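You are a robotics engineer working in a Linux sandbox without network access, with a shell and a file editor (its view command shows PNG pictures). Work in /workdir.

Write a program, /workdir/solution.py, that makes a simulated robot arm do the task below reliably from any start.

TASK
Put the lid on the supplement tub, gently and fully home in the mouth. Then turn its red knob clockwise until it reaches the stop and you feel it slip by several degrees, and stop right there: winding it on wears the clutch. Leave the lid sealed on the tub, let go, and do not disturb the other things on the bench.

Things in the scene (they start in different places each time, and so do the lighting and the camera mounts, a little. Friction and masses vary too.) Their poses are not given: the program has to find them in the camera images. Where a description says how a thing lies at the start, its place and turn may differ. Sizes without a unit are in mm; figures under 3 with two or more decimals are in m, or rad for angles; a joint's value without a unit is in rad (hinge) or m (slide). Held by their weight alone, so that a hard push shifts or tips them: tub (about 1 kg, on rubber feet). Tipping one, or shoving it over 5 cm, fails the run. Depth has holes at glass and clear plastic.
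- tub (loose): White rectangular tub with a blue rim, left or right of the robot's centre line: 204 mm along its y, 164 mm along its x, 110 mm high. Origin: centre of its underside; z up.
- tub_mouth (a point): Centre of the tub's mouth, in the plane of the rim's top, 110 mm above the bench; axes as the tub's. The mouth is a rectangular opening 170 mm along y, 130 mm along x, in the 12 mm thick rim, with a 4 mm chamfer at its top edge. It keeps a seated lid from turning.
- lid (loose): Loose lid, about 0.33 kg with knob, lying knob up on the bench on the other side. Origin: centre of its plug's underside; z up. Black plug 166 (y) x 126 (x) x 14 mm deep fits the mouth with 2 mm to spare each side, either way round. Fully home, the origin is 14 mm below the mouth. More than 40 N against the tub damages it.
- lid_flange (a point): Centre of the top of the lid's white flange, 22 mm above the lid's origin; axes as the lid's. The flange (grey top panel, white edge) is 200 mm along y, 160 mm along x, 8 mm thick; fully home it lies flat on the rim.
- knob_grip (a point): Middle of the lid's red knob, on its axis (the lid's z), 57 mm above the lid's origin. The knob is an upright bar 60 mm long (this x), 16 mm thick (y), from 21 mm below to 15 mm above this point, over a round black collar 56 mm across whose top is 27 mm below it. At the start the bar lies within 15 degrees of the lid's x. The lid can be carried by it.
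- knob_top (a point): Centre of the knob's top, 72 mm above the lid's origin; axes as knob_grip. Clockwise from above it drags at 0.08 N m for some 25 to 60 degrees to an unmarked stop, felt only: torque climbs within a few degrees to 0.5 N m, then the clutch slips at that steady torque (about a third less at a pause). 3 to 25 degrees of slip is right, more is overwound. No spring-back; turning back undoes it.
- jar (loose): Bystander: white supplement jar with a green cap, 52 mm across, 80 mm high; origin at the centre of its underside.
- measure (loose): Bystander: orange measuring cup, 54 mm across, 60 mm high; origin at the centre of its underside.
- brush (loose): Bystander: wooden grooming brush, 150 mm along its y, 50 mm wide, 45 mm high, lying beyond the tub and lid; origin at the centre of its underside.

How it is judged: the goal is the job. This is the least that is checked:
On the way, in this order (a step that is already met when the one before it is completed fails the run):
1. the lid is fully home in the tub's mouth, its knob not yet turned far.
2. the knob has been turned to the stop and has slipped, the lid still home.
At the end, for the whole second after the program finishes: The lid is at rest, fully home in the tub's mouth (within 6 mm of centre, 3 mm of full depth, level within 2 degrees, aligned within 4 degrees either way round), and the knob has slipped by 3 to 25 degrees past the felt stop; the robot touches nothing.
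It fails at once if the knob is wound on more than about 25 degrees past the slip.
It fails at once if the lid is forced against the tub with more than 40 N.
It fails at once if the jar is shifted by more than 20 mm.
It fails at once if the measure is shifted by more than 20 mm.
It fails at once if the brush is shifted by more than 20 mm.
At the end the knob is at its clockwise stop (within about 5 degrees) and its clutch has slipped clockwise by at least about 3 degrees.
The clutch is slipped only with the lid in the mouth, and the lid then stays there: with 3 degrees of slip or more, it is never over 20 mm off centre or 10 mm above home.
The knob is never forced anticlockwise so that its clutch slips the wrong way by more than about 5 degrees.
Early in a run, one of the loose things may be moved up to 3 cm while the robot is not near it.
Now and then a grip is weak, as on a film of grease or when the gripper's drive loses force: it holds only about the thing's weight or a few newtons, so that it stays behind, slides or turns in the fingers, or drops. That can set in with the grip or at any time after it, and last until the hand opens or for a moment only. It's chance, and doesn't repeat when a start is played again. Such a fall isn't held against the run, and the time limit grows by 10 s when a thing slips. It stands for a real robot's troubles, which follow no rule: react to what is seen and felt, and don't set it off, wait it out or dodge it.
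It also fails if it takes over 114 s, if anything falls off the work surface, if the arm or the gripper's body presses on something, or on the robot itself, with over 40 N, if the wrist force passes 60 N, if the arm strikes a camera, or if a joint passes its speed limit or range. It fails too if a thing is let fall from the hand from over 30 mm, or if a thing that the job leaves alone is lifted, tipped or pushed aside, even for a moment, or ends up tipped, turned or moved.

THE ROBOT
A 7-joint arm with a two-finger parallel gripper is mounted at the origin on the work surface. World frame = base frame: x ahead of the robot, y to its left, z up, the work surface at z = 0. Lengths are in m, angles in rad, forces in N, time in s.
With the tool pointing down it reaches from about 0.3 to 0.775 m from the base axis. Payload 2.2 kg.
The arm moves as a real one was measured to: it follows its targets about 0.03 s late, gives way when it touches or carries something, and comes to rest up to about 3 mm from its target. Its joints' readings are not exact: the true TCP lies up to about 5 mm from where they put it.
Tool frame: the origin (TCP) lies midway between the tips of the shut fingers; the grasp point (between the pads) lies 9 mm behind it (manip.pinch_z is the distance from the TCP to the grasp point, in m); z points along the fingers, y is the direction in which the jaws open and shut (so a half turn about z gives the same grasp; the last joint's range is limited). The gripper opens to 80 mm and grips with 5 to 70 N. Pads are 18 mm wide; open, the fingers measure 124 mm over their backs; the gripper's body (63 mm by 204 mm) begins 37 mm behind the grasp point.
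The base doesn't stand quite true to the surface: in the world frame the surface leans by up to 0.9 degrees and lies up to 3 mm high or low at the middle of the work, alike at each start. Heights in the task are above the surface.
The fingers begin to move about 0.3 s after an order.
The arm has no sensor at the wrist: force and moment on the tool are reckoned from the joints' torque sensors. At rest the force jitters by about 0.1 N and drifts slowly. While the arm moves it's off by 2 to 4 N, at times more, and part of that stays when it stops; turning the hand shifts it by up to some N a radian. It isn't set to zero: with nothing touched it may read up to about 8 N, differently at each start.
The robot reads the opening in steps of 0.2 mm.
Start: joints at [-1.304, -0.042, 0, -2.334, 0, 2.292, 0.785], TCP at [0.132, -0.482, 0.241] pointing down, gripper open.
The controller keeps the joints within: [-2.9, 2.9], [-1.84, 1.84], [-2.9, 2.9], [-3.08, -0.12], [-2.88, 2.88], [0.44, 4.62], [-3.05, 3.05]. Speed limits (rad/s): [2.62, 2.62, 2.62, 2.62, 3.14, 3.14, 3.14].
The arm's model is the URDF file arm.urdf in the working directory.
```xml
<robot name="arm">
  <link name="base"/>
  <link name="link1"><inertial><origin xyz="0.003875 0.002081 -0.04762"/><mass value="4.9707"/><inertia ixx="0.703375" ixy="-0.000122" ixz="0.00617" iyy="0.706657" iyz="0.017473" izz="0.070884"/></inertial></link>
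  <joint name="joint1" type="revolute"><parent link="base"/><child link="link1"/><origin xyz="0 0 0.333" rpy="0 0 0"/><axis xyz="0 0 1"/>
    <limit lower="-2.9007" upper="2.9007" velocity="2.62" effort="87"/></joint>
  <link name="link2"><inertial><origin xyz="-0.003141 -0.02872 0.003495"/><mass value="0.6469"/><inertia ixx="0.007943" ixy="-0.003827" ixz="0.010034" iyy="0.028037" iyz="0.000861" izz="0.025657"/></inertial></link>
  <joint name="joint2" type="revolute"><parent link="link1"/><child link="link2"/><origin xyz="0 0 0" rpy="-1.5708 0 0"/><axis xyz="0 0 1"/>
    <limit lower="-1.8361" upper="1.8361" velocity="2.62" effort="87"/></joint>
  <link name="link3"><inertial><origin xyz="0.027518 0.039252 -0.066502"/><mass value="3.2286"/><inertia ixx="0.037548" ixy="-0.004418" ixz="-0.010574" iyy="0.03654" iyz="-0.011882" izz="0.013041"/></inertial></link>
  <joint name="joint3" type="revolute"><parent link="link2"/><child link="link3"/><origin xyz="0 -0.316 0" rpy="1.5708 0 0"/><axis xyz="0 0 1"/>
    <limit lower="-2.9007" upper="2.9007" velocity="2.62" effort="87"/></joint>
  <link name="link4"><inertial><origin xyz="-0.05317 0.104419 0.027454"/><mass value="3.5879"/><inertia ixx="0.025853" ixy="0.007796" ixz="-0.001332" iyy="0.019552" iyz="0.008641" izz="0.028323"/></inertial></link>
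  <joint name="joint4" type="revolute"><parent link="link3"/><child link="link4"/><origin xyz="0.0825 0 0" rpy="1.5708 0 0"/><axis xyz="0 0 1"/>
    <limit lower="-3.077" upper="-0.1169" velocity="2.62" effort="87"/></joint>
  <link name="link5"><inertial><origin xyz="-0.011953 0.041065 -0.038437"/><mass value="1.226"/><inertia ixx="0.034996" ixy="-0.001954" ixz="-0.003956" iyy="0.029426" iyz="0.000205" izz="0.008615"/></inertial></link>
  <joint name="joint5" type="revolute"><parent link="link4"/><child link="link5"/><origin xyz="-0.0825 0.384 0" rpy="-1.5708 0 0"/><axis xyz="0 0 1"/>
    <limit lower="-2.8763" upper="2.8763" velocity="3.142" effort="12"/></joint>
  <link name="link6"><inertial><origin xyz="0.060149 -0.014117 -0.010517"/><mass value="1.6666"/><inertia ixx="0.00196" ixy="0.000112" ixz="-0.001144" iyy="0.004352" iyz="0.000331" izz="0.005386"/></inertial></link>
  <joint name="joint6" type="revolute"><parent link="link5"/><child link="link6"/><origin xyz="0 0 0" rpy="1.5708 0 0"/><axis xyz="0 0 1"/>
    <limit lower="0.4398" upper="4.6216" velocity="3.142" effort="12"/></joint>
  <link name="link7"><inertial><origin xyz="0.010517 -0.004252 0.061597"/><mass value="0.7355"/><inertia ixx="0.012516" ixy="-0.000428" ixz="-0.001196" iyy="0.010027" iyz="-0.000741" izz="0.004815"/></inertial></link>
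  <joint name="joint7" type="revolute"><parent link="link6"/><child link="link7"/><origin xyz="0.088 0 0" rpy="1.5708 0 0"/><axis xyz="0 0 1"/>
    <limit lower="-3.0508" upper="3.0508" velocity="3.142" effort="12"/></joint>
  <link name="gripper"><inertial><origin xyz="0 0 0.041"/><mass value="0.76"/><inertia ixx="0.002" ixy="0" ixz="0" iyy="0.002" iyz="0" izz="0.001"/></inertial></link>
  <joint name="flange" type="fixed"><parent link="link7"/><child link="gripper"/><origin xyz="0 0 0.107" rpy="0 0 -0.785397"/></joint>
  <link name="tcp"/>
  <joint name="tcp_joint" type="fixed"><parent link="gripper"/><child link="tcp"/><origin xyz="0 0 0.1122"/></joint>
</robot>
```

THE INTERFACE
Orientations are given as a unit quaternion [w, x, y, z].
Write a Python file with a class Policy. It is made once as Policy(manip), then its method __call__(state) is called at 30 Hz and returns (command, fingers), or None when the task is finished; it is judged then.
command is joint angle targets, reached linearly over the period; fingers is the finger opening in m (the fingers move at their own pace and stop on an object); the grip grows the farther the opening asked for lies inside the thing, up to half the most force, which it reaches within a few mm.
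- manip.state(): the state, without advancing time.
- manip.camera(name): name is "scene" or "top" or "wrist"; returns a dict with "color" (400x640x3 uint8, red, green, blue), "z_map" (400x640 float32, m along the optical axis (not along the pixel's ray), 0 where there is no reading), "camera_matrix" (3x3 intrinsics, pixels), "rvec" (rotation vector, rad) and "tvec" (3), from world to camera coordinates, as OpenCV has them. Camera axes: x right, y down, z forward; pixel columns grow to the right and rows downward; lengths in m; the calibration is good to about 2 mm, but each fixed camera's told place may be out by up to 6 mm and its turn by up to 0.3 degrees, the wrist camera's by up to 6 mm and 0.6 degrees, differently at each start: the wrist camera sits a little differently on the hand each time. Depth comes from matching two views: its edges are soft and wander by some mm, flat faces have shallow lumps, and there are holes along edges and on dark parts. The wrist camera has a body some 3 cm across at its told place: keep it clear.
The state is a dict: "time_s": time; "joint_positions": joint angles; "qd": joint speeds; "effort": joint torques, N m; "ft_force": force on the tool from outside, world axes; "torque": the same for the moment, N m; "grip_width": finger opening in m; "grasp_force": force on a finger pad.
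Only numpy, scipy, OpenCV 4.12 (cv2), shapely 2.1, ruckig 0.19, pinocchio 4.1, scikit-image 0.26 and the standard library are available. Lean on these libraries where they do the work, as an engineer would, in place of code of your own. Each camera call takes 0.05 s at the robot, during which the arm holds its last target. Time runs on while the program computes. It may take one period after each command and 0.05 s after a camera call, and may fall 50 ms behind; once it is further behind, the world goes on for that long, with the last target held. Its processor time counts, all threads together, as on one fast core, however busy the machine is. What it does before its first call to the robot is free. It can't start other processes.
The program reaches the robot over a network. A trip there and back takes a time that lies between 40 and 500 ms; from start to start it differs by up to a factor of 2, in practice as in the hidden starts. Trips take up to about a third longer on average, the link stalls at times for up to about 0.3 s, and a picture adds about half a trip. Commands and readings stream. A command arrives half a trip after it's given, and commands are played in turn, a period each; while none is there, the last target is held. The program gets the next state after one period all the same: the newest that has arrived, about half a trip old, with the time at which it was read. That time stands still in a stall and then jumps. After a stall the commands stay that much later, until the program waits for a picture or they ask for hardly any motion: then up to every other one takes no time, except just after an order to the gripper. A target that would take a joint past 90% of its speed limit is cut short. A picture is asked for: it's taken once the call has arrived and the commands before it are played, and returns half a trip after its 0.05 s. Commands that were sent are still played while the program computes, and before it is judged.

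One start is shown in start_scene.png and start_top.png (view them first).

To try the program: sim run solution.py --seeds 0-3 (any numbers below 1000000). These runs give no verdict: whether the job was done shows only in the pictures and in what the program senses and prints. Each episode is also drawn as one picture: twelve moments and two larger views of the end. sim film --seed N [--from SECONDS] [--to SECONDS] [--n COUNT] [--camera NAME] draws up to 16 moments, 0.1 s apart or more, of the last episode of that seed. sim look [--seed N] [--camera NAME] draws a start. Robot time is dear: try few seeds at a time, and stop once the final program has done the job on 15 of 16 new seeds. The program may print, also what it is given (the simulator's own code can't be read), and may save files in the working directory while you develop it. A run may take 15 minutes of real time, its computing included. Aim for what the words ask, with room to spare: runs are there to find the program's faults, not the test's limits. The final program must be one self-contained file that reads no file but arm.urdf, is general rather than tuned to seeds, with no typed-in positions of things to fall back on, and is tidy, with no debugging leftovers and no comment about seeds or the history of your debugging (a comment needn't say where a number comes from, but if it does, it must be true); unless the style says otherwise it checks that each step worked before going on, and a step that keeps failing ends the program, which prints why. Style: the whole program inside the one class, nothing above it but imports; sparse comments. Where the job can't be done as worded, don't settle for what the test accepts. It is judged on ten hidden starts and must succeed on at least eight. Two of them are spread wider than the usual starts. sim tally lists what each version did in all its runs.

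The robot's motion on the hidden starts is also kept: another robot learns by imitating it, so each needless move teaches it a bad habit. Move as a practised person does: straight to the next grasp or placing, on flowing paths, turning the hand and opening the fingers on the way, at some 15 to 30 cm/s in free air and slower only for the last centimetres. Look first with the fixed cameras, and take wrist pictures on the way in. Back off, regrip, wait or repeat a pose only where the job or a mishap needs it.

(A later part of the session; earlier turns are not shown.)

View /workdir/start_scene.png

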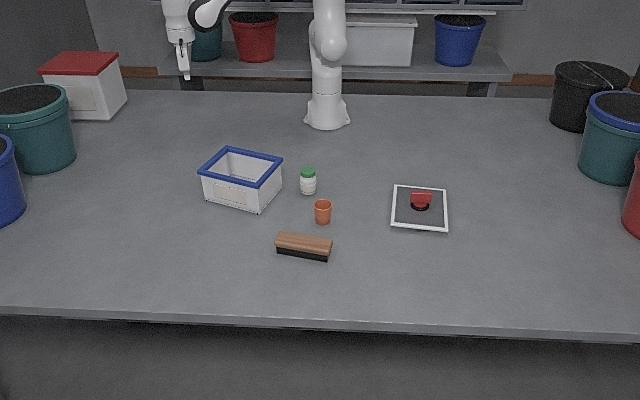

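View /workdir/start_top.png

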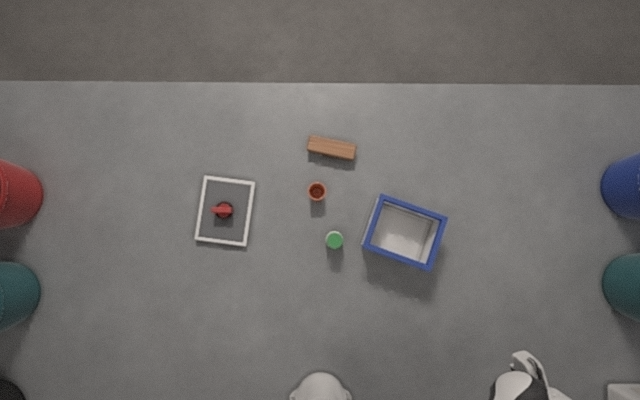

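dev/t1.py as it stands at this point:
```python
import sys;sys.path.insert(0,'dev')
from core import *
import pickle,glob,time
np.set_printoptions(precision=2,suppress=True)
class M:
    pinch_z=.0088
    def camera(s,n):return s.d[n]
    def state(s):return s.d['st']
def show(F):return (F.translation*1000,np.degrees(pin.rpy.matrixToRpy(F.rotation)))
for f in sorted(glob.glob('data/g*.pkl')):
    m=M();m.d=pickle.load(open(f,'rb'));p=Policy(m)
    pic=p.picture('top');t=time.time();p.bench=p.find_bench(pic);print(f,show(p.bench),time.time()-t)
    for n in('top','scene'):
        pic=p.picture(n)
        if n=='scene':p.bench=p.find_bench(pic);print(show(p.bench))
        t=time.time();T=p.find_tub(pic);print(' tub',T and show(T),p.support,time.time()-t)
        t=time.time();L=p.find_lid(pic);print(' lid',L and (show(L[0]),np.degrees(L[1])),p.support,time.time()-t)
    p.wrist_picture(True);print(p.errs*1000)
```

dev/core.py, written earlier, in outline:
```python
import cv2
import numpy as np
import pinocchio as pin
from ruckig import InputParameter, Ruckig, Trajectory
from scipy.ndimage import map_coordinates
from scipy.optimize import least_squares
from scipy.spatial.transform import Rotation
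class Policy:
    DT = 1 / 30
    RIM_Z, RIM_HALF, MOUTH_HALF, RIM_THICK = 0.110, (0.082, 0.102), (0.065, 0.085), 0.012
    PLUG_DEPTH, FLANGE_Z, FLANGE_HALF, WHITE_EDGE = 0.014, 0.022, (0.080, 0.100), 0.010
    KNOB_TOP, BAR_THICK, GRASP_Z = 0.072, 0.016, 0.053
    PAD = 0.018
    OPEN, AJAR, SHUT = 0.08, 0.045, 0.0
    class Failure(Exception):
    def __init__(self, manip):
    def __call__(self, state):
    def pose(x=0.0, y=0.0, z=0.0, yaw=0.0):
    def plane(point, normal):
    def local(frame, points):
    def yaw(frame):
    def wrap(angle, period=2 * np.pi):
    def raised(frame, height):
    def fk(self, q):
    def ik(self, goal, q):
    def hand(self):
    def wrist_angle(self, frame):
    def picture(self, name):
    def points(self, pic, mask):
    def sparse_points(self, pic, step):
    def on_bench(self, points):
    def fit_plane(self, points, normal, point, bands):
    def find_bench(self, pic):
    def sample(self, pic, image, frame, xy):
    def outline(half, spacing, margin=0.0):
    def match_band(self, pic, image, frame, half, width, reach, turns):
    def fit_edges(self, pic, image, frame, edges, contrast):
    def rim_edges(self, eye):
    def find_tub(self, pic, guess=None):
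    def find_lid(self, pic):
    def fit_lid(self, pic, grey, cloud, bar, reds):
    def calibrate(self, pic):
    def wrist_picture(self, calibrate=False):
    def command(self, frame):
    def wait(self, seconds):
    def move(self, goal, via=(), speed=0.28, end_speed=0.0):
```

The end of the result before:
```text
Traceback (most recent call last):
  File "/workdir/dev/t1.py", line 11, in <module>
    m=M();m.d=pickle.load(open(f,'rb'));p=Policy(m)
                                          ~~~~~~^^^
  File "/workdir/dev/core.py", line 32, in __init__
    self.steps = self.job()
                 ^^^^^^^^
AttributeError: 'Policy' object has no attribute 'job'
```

```bash
cd /workdir; sed -i 's/^class M:/Policy.job=lambda s:None\nclass M:/' dev/t1.py; OMP_NUM_THREADS=1 python dev/t1.py
```

```text
data/g0_933.pkl (array([490.38, -12.48,   1.46]), array([-0.15,  0.23, -0.  ])) 0.004573345184326172
 tub (array([592.99, 227.78, 110.42]), array([  0.22,  -0.17, 160.56])) [242. 190.] 0.017034530639648438
 lid ((array([688.97, -57.12,   0.9 ]), array([ 0.48,  0.13, 87.96])), np.float64(-13.127280272569191)) [116.  90.] 0.0624544620513916
(array([575.92, -12.54,   5.08]), array([-0.01,  0.46, -0.  ]))
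 tub (array([583.59, 227.57, 114.98]), array([  0.16,  -0.43, 160.29])) [117. 184.] 0.011103153228759766
 lid ((array([679.58, -57.  ,   5.04]), array([-0.04,  0.63, 88.23])), np.float64(-10.740908680271152)) [116.  81.] 0.041411638259887695
[[-2.99  2.34 -3.84]
 [-2.76  1.68 -2.68]]
data/g1_932.pkl (array([514.99,  -9.67,   1.61]), array([-0.44,  0.27, -0.  ])) 0.002682924270629883
 tub (array([ 413.75, -111.51,  112.86]), array([-0.42,  0.29,  3.16])) [242. 190.] 0.010318994522094727
 lid ((array([490.42, 237.44,  -0.2 ]), array([  0.88,   0.26, 129.37])), np.float64(9.205303088413507)) [116.  90.] 0.04661870002746582
(array([596.91,   6.78,  -6.62]), array([-0.28,  0.16, -0.  ]))
 tub (array([ 414.64, -109.29,  104.47]), array([-0.27,  0.18,  3.68])) [121. 179.] 0.011913776397705078
 lid ((array([487.41, 240.69,  -7.15]), array([  0.46,  -0.75, 129.01])), np.float64(19.334592456460417)) [99. 90.] 0.0457613468170166
[[ 0.87  0.39 -3.74]
 [ 0.84 -0.28 -3.18]]
data/g2_930.pkl (array([493.25,   1.1 ,  -7.22]), array([0.06, 0.28, 0.  ])) 0.002763986587524414
 tub (array([ 634.81, -180.63,  101.9 ]), array([ 0.14,  0.25, 18.16])) [242. 190.] 0.009839773178100586
 lid ((array([547.13, 164.24,  -6.81]), array([ 0.52, -0.38, 48.89])), np.float64(16.715714042169754)) [116.  90.] 0.04164004325866699
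(array([584.65,  24.41,  -5.74]), array([-0.06,  0.11, -0.  ]))
 tub (array([ 642.07, -187.56,  104.36]), array([-0.02,  0.12, 18.06])) [230. 187.] 0.010797977447509766
 lid ((array([554.65, 154.75,  -5.1 ]), array([ 0.88, -0.13, 48.13])), np.float64(8.427055774685586)) [108.  75.] 0.0429689884185791
[[-2.34 -4.12 -2.24]
 [-1.72 -4.41 -2.06]]
data/g3_931.pkl (array([500.86,   7.55,   0.87]), array([-0.2 ,  0.04, -0.  ])) 0.0025222301483154297
 tub (array([527.92, 183.45, 110.24]), array([  0.2 ,   0.02, 163.66])) [242. 190.] 0.010166168212890625
 lid ((array([ 554.57, -180.31,    1.64]), array([  0.62,  -0.55, 162.05])), np.float64(-1.8258139880292326)) [116.  90.] 0.04188394546508789
(array([596.73,   6.71,  -4.71]), array([0.06, 0.29, 0.  ]))
 tub (array([523.46, 186.66, 105.86]), array([  0.02,  -0.3 , 163.54])) [191. 183.] 0.010596752166748047
 lid ((array([ 548.64, -175.11,   -3.41]), array([  0.28,  -1.28, 161.83])), np.float64(-3.808955808281213)) [85. 89.] 0.04427814483642578
[[-3.96  0.84 -0.56]
 [-4.06 -0.1  -1.04]]
```

```bash
cd /workdir; cat > dev/job0.py <<'E'
    def job(self):
        pic = self.picture("top")
        self.bench = self.find_bench(pic)
        tub = self.find_tub(pic); lid, bar = self.find_lid(pic)
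        opts=[]
        for a in (0,np.pi):
          for b in (0,np.pi):
            g=self.grasp_pose(lid,bar+a); h=self.grasp_pose(tub*self.pose(yaw=b),bar+a)
            qa,qb=self.wrist_angle(g),self.wrist_angle(h)
            if abs(qa)<2.7 and -2.7<qb<1.2: opts.append((.5*abs(qa-.785)+abs(qb-qa),a,b))
        _,a,b=min(opts); tub=tub*self.pose(yaw=b)
        g=self.grasp_pose(lid,bar+a)
        over=self.raised(g,.10)
        yield from self.move(over,[(self.target.translation+over.translation)/2+[.05,0,.05]])
        yield from self.wait(.1)
        pic=self.wrist_picture(True)
        l2,bar=self.find_lid(pic)
        if abs(self.wrap(self.yaw(l2)-self.yaw(lid)))>1.5: l2=l2*self.pose(yaw=np.pi)
        print('lid',self.show(lid),self.show(l2),np.degrees(bar),self.mount_shift*1000)
        f=self.bench.actInv(l2); lid=self.bench*self.pose(*f.translation,self.yaw(f))
        g=self.grasp_pose(lid,bar+a)
        self.fingers=self.AJAR
        yield from self.move(g,[self.raised(g,.04).translation],.2)
        self.mark('close')
        self.fingers=0
        yield from self.wait(.1)
        t2=self.find_tub(self.picture('top'),tub); print('tub',self.show(tub),t2 and self.show(t2))
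        while self.state['grasp_force']<20: yield
        yield from self.wait(.2)
        self.wrist_picture()
        held=g.actInv(lid)
        home=tub*self.pose(z=-.014)*held.inverse()
        side=tub.rotation[:,0]*np.sign(tub.rotation[:,0]@home.rotation[:,0])
        hover=pin.SE3(home.rotation,home.translation+[0,0,.05]-.022*side)
        self.mark('lift')
        yield from self.move(hover,[g.translation+[0,0,.15],g.translation+[0,0,.2],hover.translation+[0,0,.01]])
        yield from self.wait(.1)
        pic=self.wrist_picture()
        t3=self.find_tub(pic,tub); print('tub',t3 and self.show(t3),self.support)
        l3=self.find_lid(pic); print(self.support)
        if not (t3 and l3): return
        l3=l3[0]; h2=self.hand().actInv(l3)
        if h2.rotation[:,0]@held.rotation[:,0]<0: h2=h2*self.pose(yaw=np.pi)
        print('held',self.show(held),self.show(h2))
        home=t3*self.pose(z=-.014)*h2.inverse()
        err=self.hand().translation-self.target.translation; print('err',err*1000)
        self.mark('down')
        yield from self.move(self.raised(home,.018),[self.raised(home,.04).translation],.1)
        yield from self.wait(.7)
        f0=self.state['ft_force'].copy()
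        self.mark('insert')
        z=.018
        while z>-.008 and self.state['ft_force'][2]-f0[2]<9:
            z-=.008*self.DT; self.command(self.raised(home,z)); yield
        yield from self.wait(.7)
        print('z',z,self.show(home.actInv(self.hand())),self.state['ft_force']-f0)
        self.wrist_picture()
        if (self.hand().translation-home.translation)[2]>.004: return
        base=self.target; axis=base*h2; t0=self.state['torque'][2]; ang=0; n=0
        self.mark('turn')
        while ang<1.6 and n<18:
            ang+=np.radians(12)*self.DT
            self.command(axis*self.pose(yaw=-ang)*h2.inverse())
            n+=self.state['torque'][2]-t0>.4
            yield
        yield from self.wait(1)
        self.wrist_picture()
        self.mark('open')
        self.fingers=self.AJAR
        yield from self.wait(1)
        yield from self.move(self.raised(self.target,.08))
        self.wrist_picture()
E
cat > dev/log.py <<'E'


import pickle as _pk, os as _os, time as _t
np.set_printoptions(precision=2, suppress=True)
_Base = Policy
class Policy(_Base):
    def __init__(self, manip):
        self.L=[]; self.P=[]; self.M=[]
        outer=self
        class W:
            pinch_z=manip.pinch_z
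            def state(s): return manip.state()
            def camera(s,n):
                r=manip.camera(n); outer.P.append((n,r,manip.state())); return r
        super().__init__(W())
    def mark(self,m): self.M.append((m,len(self.L)))
    @staticmethod
    def show(F): return str(F.translation*1000)+str(np.degrees(pin.rpy.matrixToRpy(F.rotation)))
    def __call__(self, state):
        try: r=super().__call__(state)
        except Exception:
            import traceback; print(traceback.format_exc()); r=None
        self.L.append((state,self.q.copy(),self.fingers))
        if r is None:
            name='/workdir/data/r_%04d.pkl'%(abs(self.P[0][1]['tvec'].sum())*1e6%1e4)
            _pk.dump((self.L,self.P,self.M),open(name,'wb')); print(name)
        return r
E
cat dev/core.py dev/job0.py dev/log.py > dev/try0.py; sim run dev/try0.py --seeds 0-1
```

```text
seed 0: ran (14.92 s, 0.08 s of it while the program computed)
  peaks (forces smoothed over 0.04 s; joint_speed as a share of its limit): {'wrist_N': 7.31, 'joint_speed': 0.28}
  printed:
    lid [688.97 -57.12   0.9 ][ 0.48  0.13 87.96] [691.74 -38.96  -1.94][ 0.97 -0.12 88.62] -12.794636358887661 [ 2.85 -1.99  3.28]
    tub [592.99 227.78 110.42][  0.22  -0.17 160.56] [592.99 227.7  110.42][  0.22  -0.17 160.55]
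    tub [582.72 231.24 107.88][  0.21  -0.17 162.14] [88. 27.]
    [83. 81.]
    held [-0.  -0.  44.2][-180.      0.    -12.79] [-0.24 -0.95 43.42][-179.33    0.15  -12.65]
    err [-0.24 -1.02 -2.63]
    z 0.006000000000000007 [-2.34 -0.34 -9.52][-0.09 -0.29  0.11] [ 3.36 -0.95  9.29]
    /workdir/data/r_8072.pkl
seed 1: ran (29.57 s, 0.08 s of it while the program computed)
  peaks (forces smoothed over 0.04 s; joint_speed as a share of its limit): {'wrist_N': 14.23, 'joint_speed': 0.27}
  printed:
    lid [547.13 164.24  -6.81][ 0.52 -0.38 48.89] [548.22 158.85  -2.3 ][ 0.49  0.61 49.28] 13.164484297336816 [2.   4.27 2.16]
    tub [ 634.81 -180.63  101.9 ][ 0.14  0.25 18.16] [ 634.92 -180.53  101.9 ][ 0.14  0.25 18.09]
    tub [ 639.34 -183.21  108.59][ 0.15  0.25 18.5 ] [108.  25.]
    [71. 90.]
    held [ 0.   0.  44.2][180.    -0.    13.16] [ 0.56 -0.42 43.36][-179.88   -0.51   13.3 ]
    err [-0.69  0.25 -2.87]
    z -0.004666666666666664 [-0.69 -0.58 -0.65][ 0.07 -0.16  0.06] [-3.98  3.03 14.35]
    /workdir/data/r_3387.pkl
seed 0 drawn, picture: /workdir/pics/film_6_0.png
seed 1 drawn, picture: /workdir/pics/film_6_1.png
2 run
```

```bash
cd /workdir; python -c "import matplotlib" ; cat > dev/plot.py <<'E'
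import sys;sys.path.insert(0,'dev')
from core import *
import pickle
Policy.job=lambda s:None
p=Policy(None)
L,P,M=pickle.load(open(sys.argv[1],'rb'))
a=float(sys.argv[2]) if len(sys.argv)>2 else 0; b=float(sys.argv[3]) if len(sys.argv)>3 else 1e9
t=np.array([l[0]['time_s'] for l in L]);k=np.nonzero((t>=a)&(t<=b))[0];L2=[L[i] for i in k];tt=t[k]
g=lambda n:np.array([l[0][n] for l in L2])
H=np.array([p.fk(l[0]['joint_positions']).translation for l in L2])*1000;C=np.array([p.fk(l[1]).translation for l in L2])*1000
S=[('F',g('ft_force')),('Mxyz',g('torque')),('Mz,eff7',np.c_[g('torque')[:,2],g('effort')[:,6]]),('z meas,cmd',np.c_[H[:,2],C[:,2]]),('meas-cmd',np.clip(H-C,-8,8)),('q7 meas,cmd',np.degrees(np.c_[g('joint_positions')[:,6],[l[1][6] for l in L2]])),('width,force',np.c_[g('grip_width')*1000,g('grasp_force')])]
W,h=1500,200;rows=[]
for n,y in S:
    im=np.full((h,W,3),255,'u1');lo,hi=y.min(),y.max()+1e-9
    X=lambda x:(60+(x-tt[0])/(tt[-1]-tt[0])*(W-70))
    for v in np.linspace(lo,hi,5):
        yy=int(h-10-(v-lo)/(hi-lo)*(h-20));cv2.line(im,(60,yy),(W,yy),(220,220,220));cv2.putText(im,'%.2f'%v,(0,yy+4),0,.4,0)
    for s in range(int(tt[0])+1,int(tt[-1])+1):cv2.line(im,(int(X(s)),0),(int(X(s)),h),(230,230,230));cv2.putText(im,str(s),(int(X(s)),h-2),0,.35,0)
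    for m,i in M:
        if i<len(t) and a<=t[i]<=b:cv2.line(im,(int(X(t[i])),0),(int(X(t[i])),h),(0,150,200));cv2.putText(im,m,(int(X(t[i])),24),0,.4,0)
    for j in range(y.shape[1]):cv2.polylines(im,[np.c_[X(tt),h-10-(y[:,j]-lo)/(hi-lo)*(h-20)].astype(np.int32)],False,[(0,0,255),(0,160,0),(255,0,0)][j])
    cv2.putText(im,n,(70,12),0,.45,0);rows.append(im)
cv2.imwrite('pics/plot.png',np.vstack(rows))
im=[r['color'][...,::-1] for n,r,s in P if n=='wrist'][:9]
while len(im)%3:im.append(im[0]*0)
cv2.imwrite('pics/w.png',np.vstack([np.hstack(im[i:i+3]) for i in range(0,len(im),3)]))
E
python dev/plot.py data/r_8072.pkl; cp pics/plot.png pics/plot0.png; cp pics/w.png pics/w0.png; python dev/plot.py data/r_3387.pkl
```

View /workdir/pics/plot.png

View /workdir/pics/w.png

View /workdir/pics/plot0.png

View /workdir/pics/w0.png

```text
Traceback (most recent call last):
  File "<string>", line 1, in <module>
    import matplotlib
ModuleNotFoundError: No module named 'matplotlib'
```

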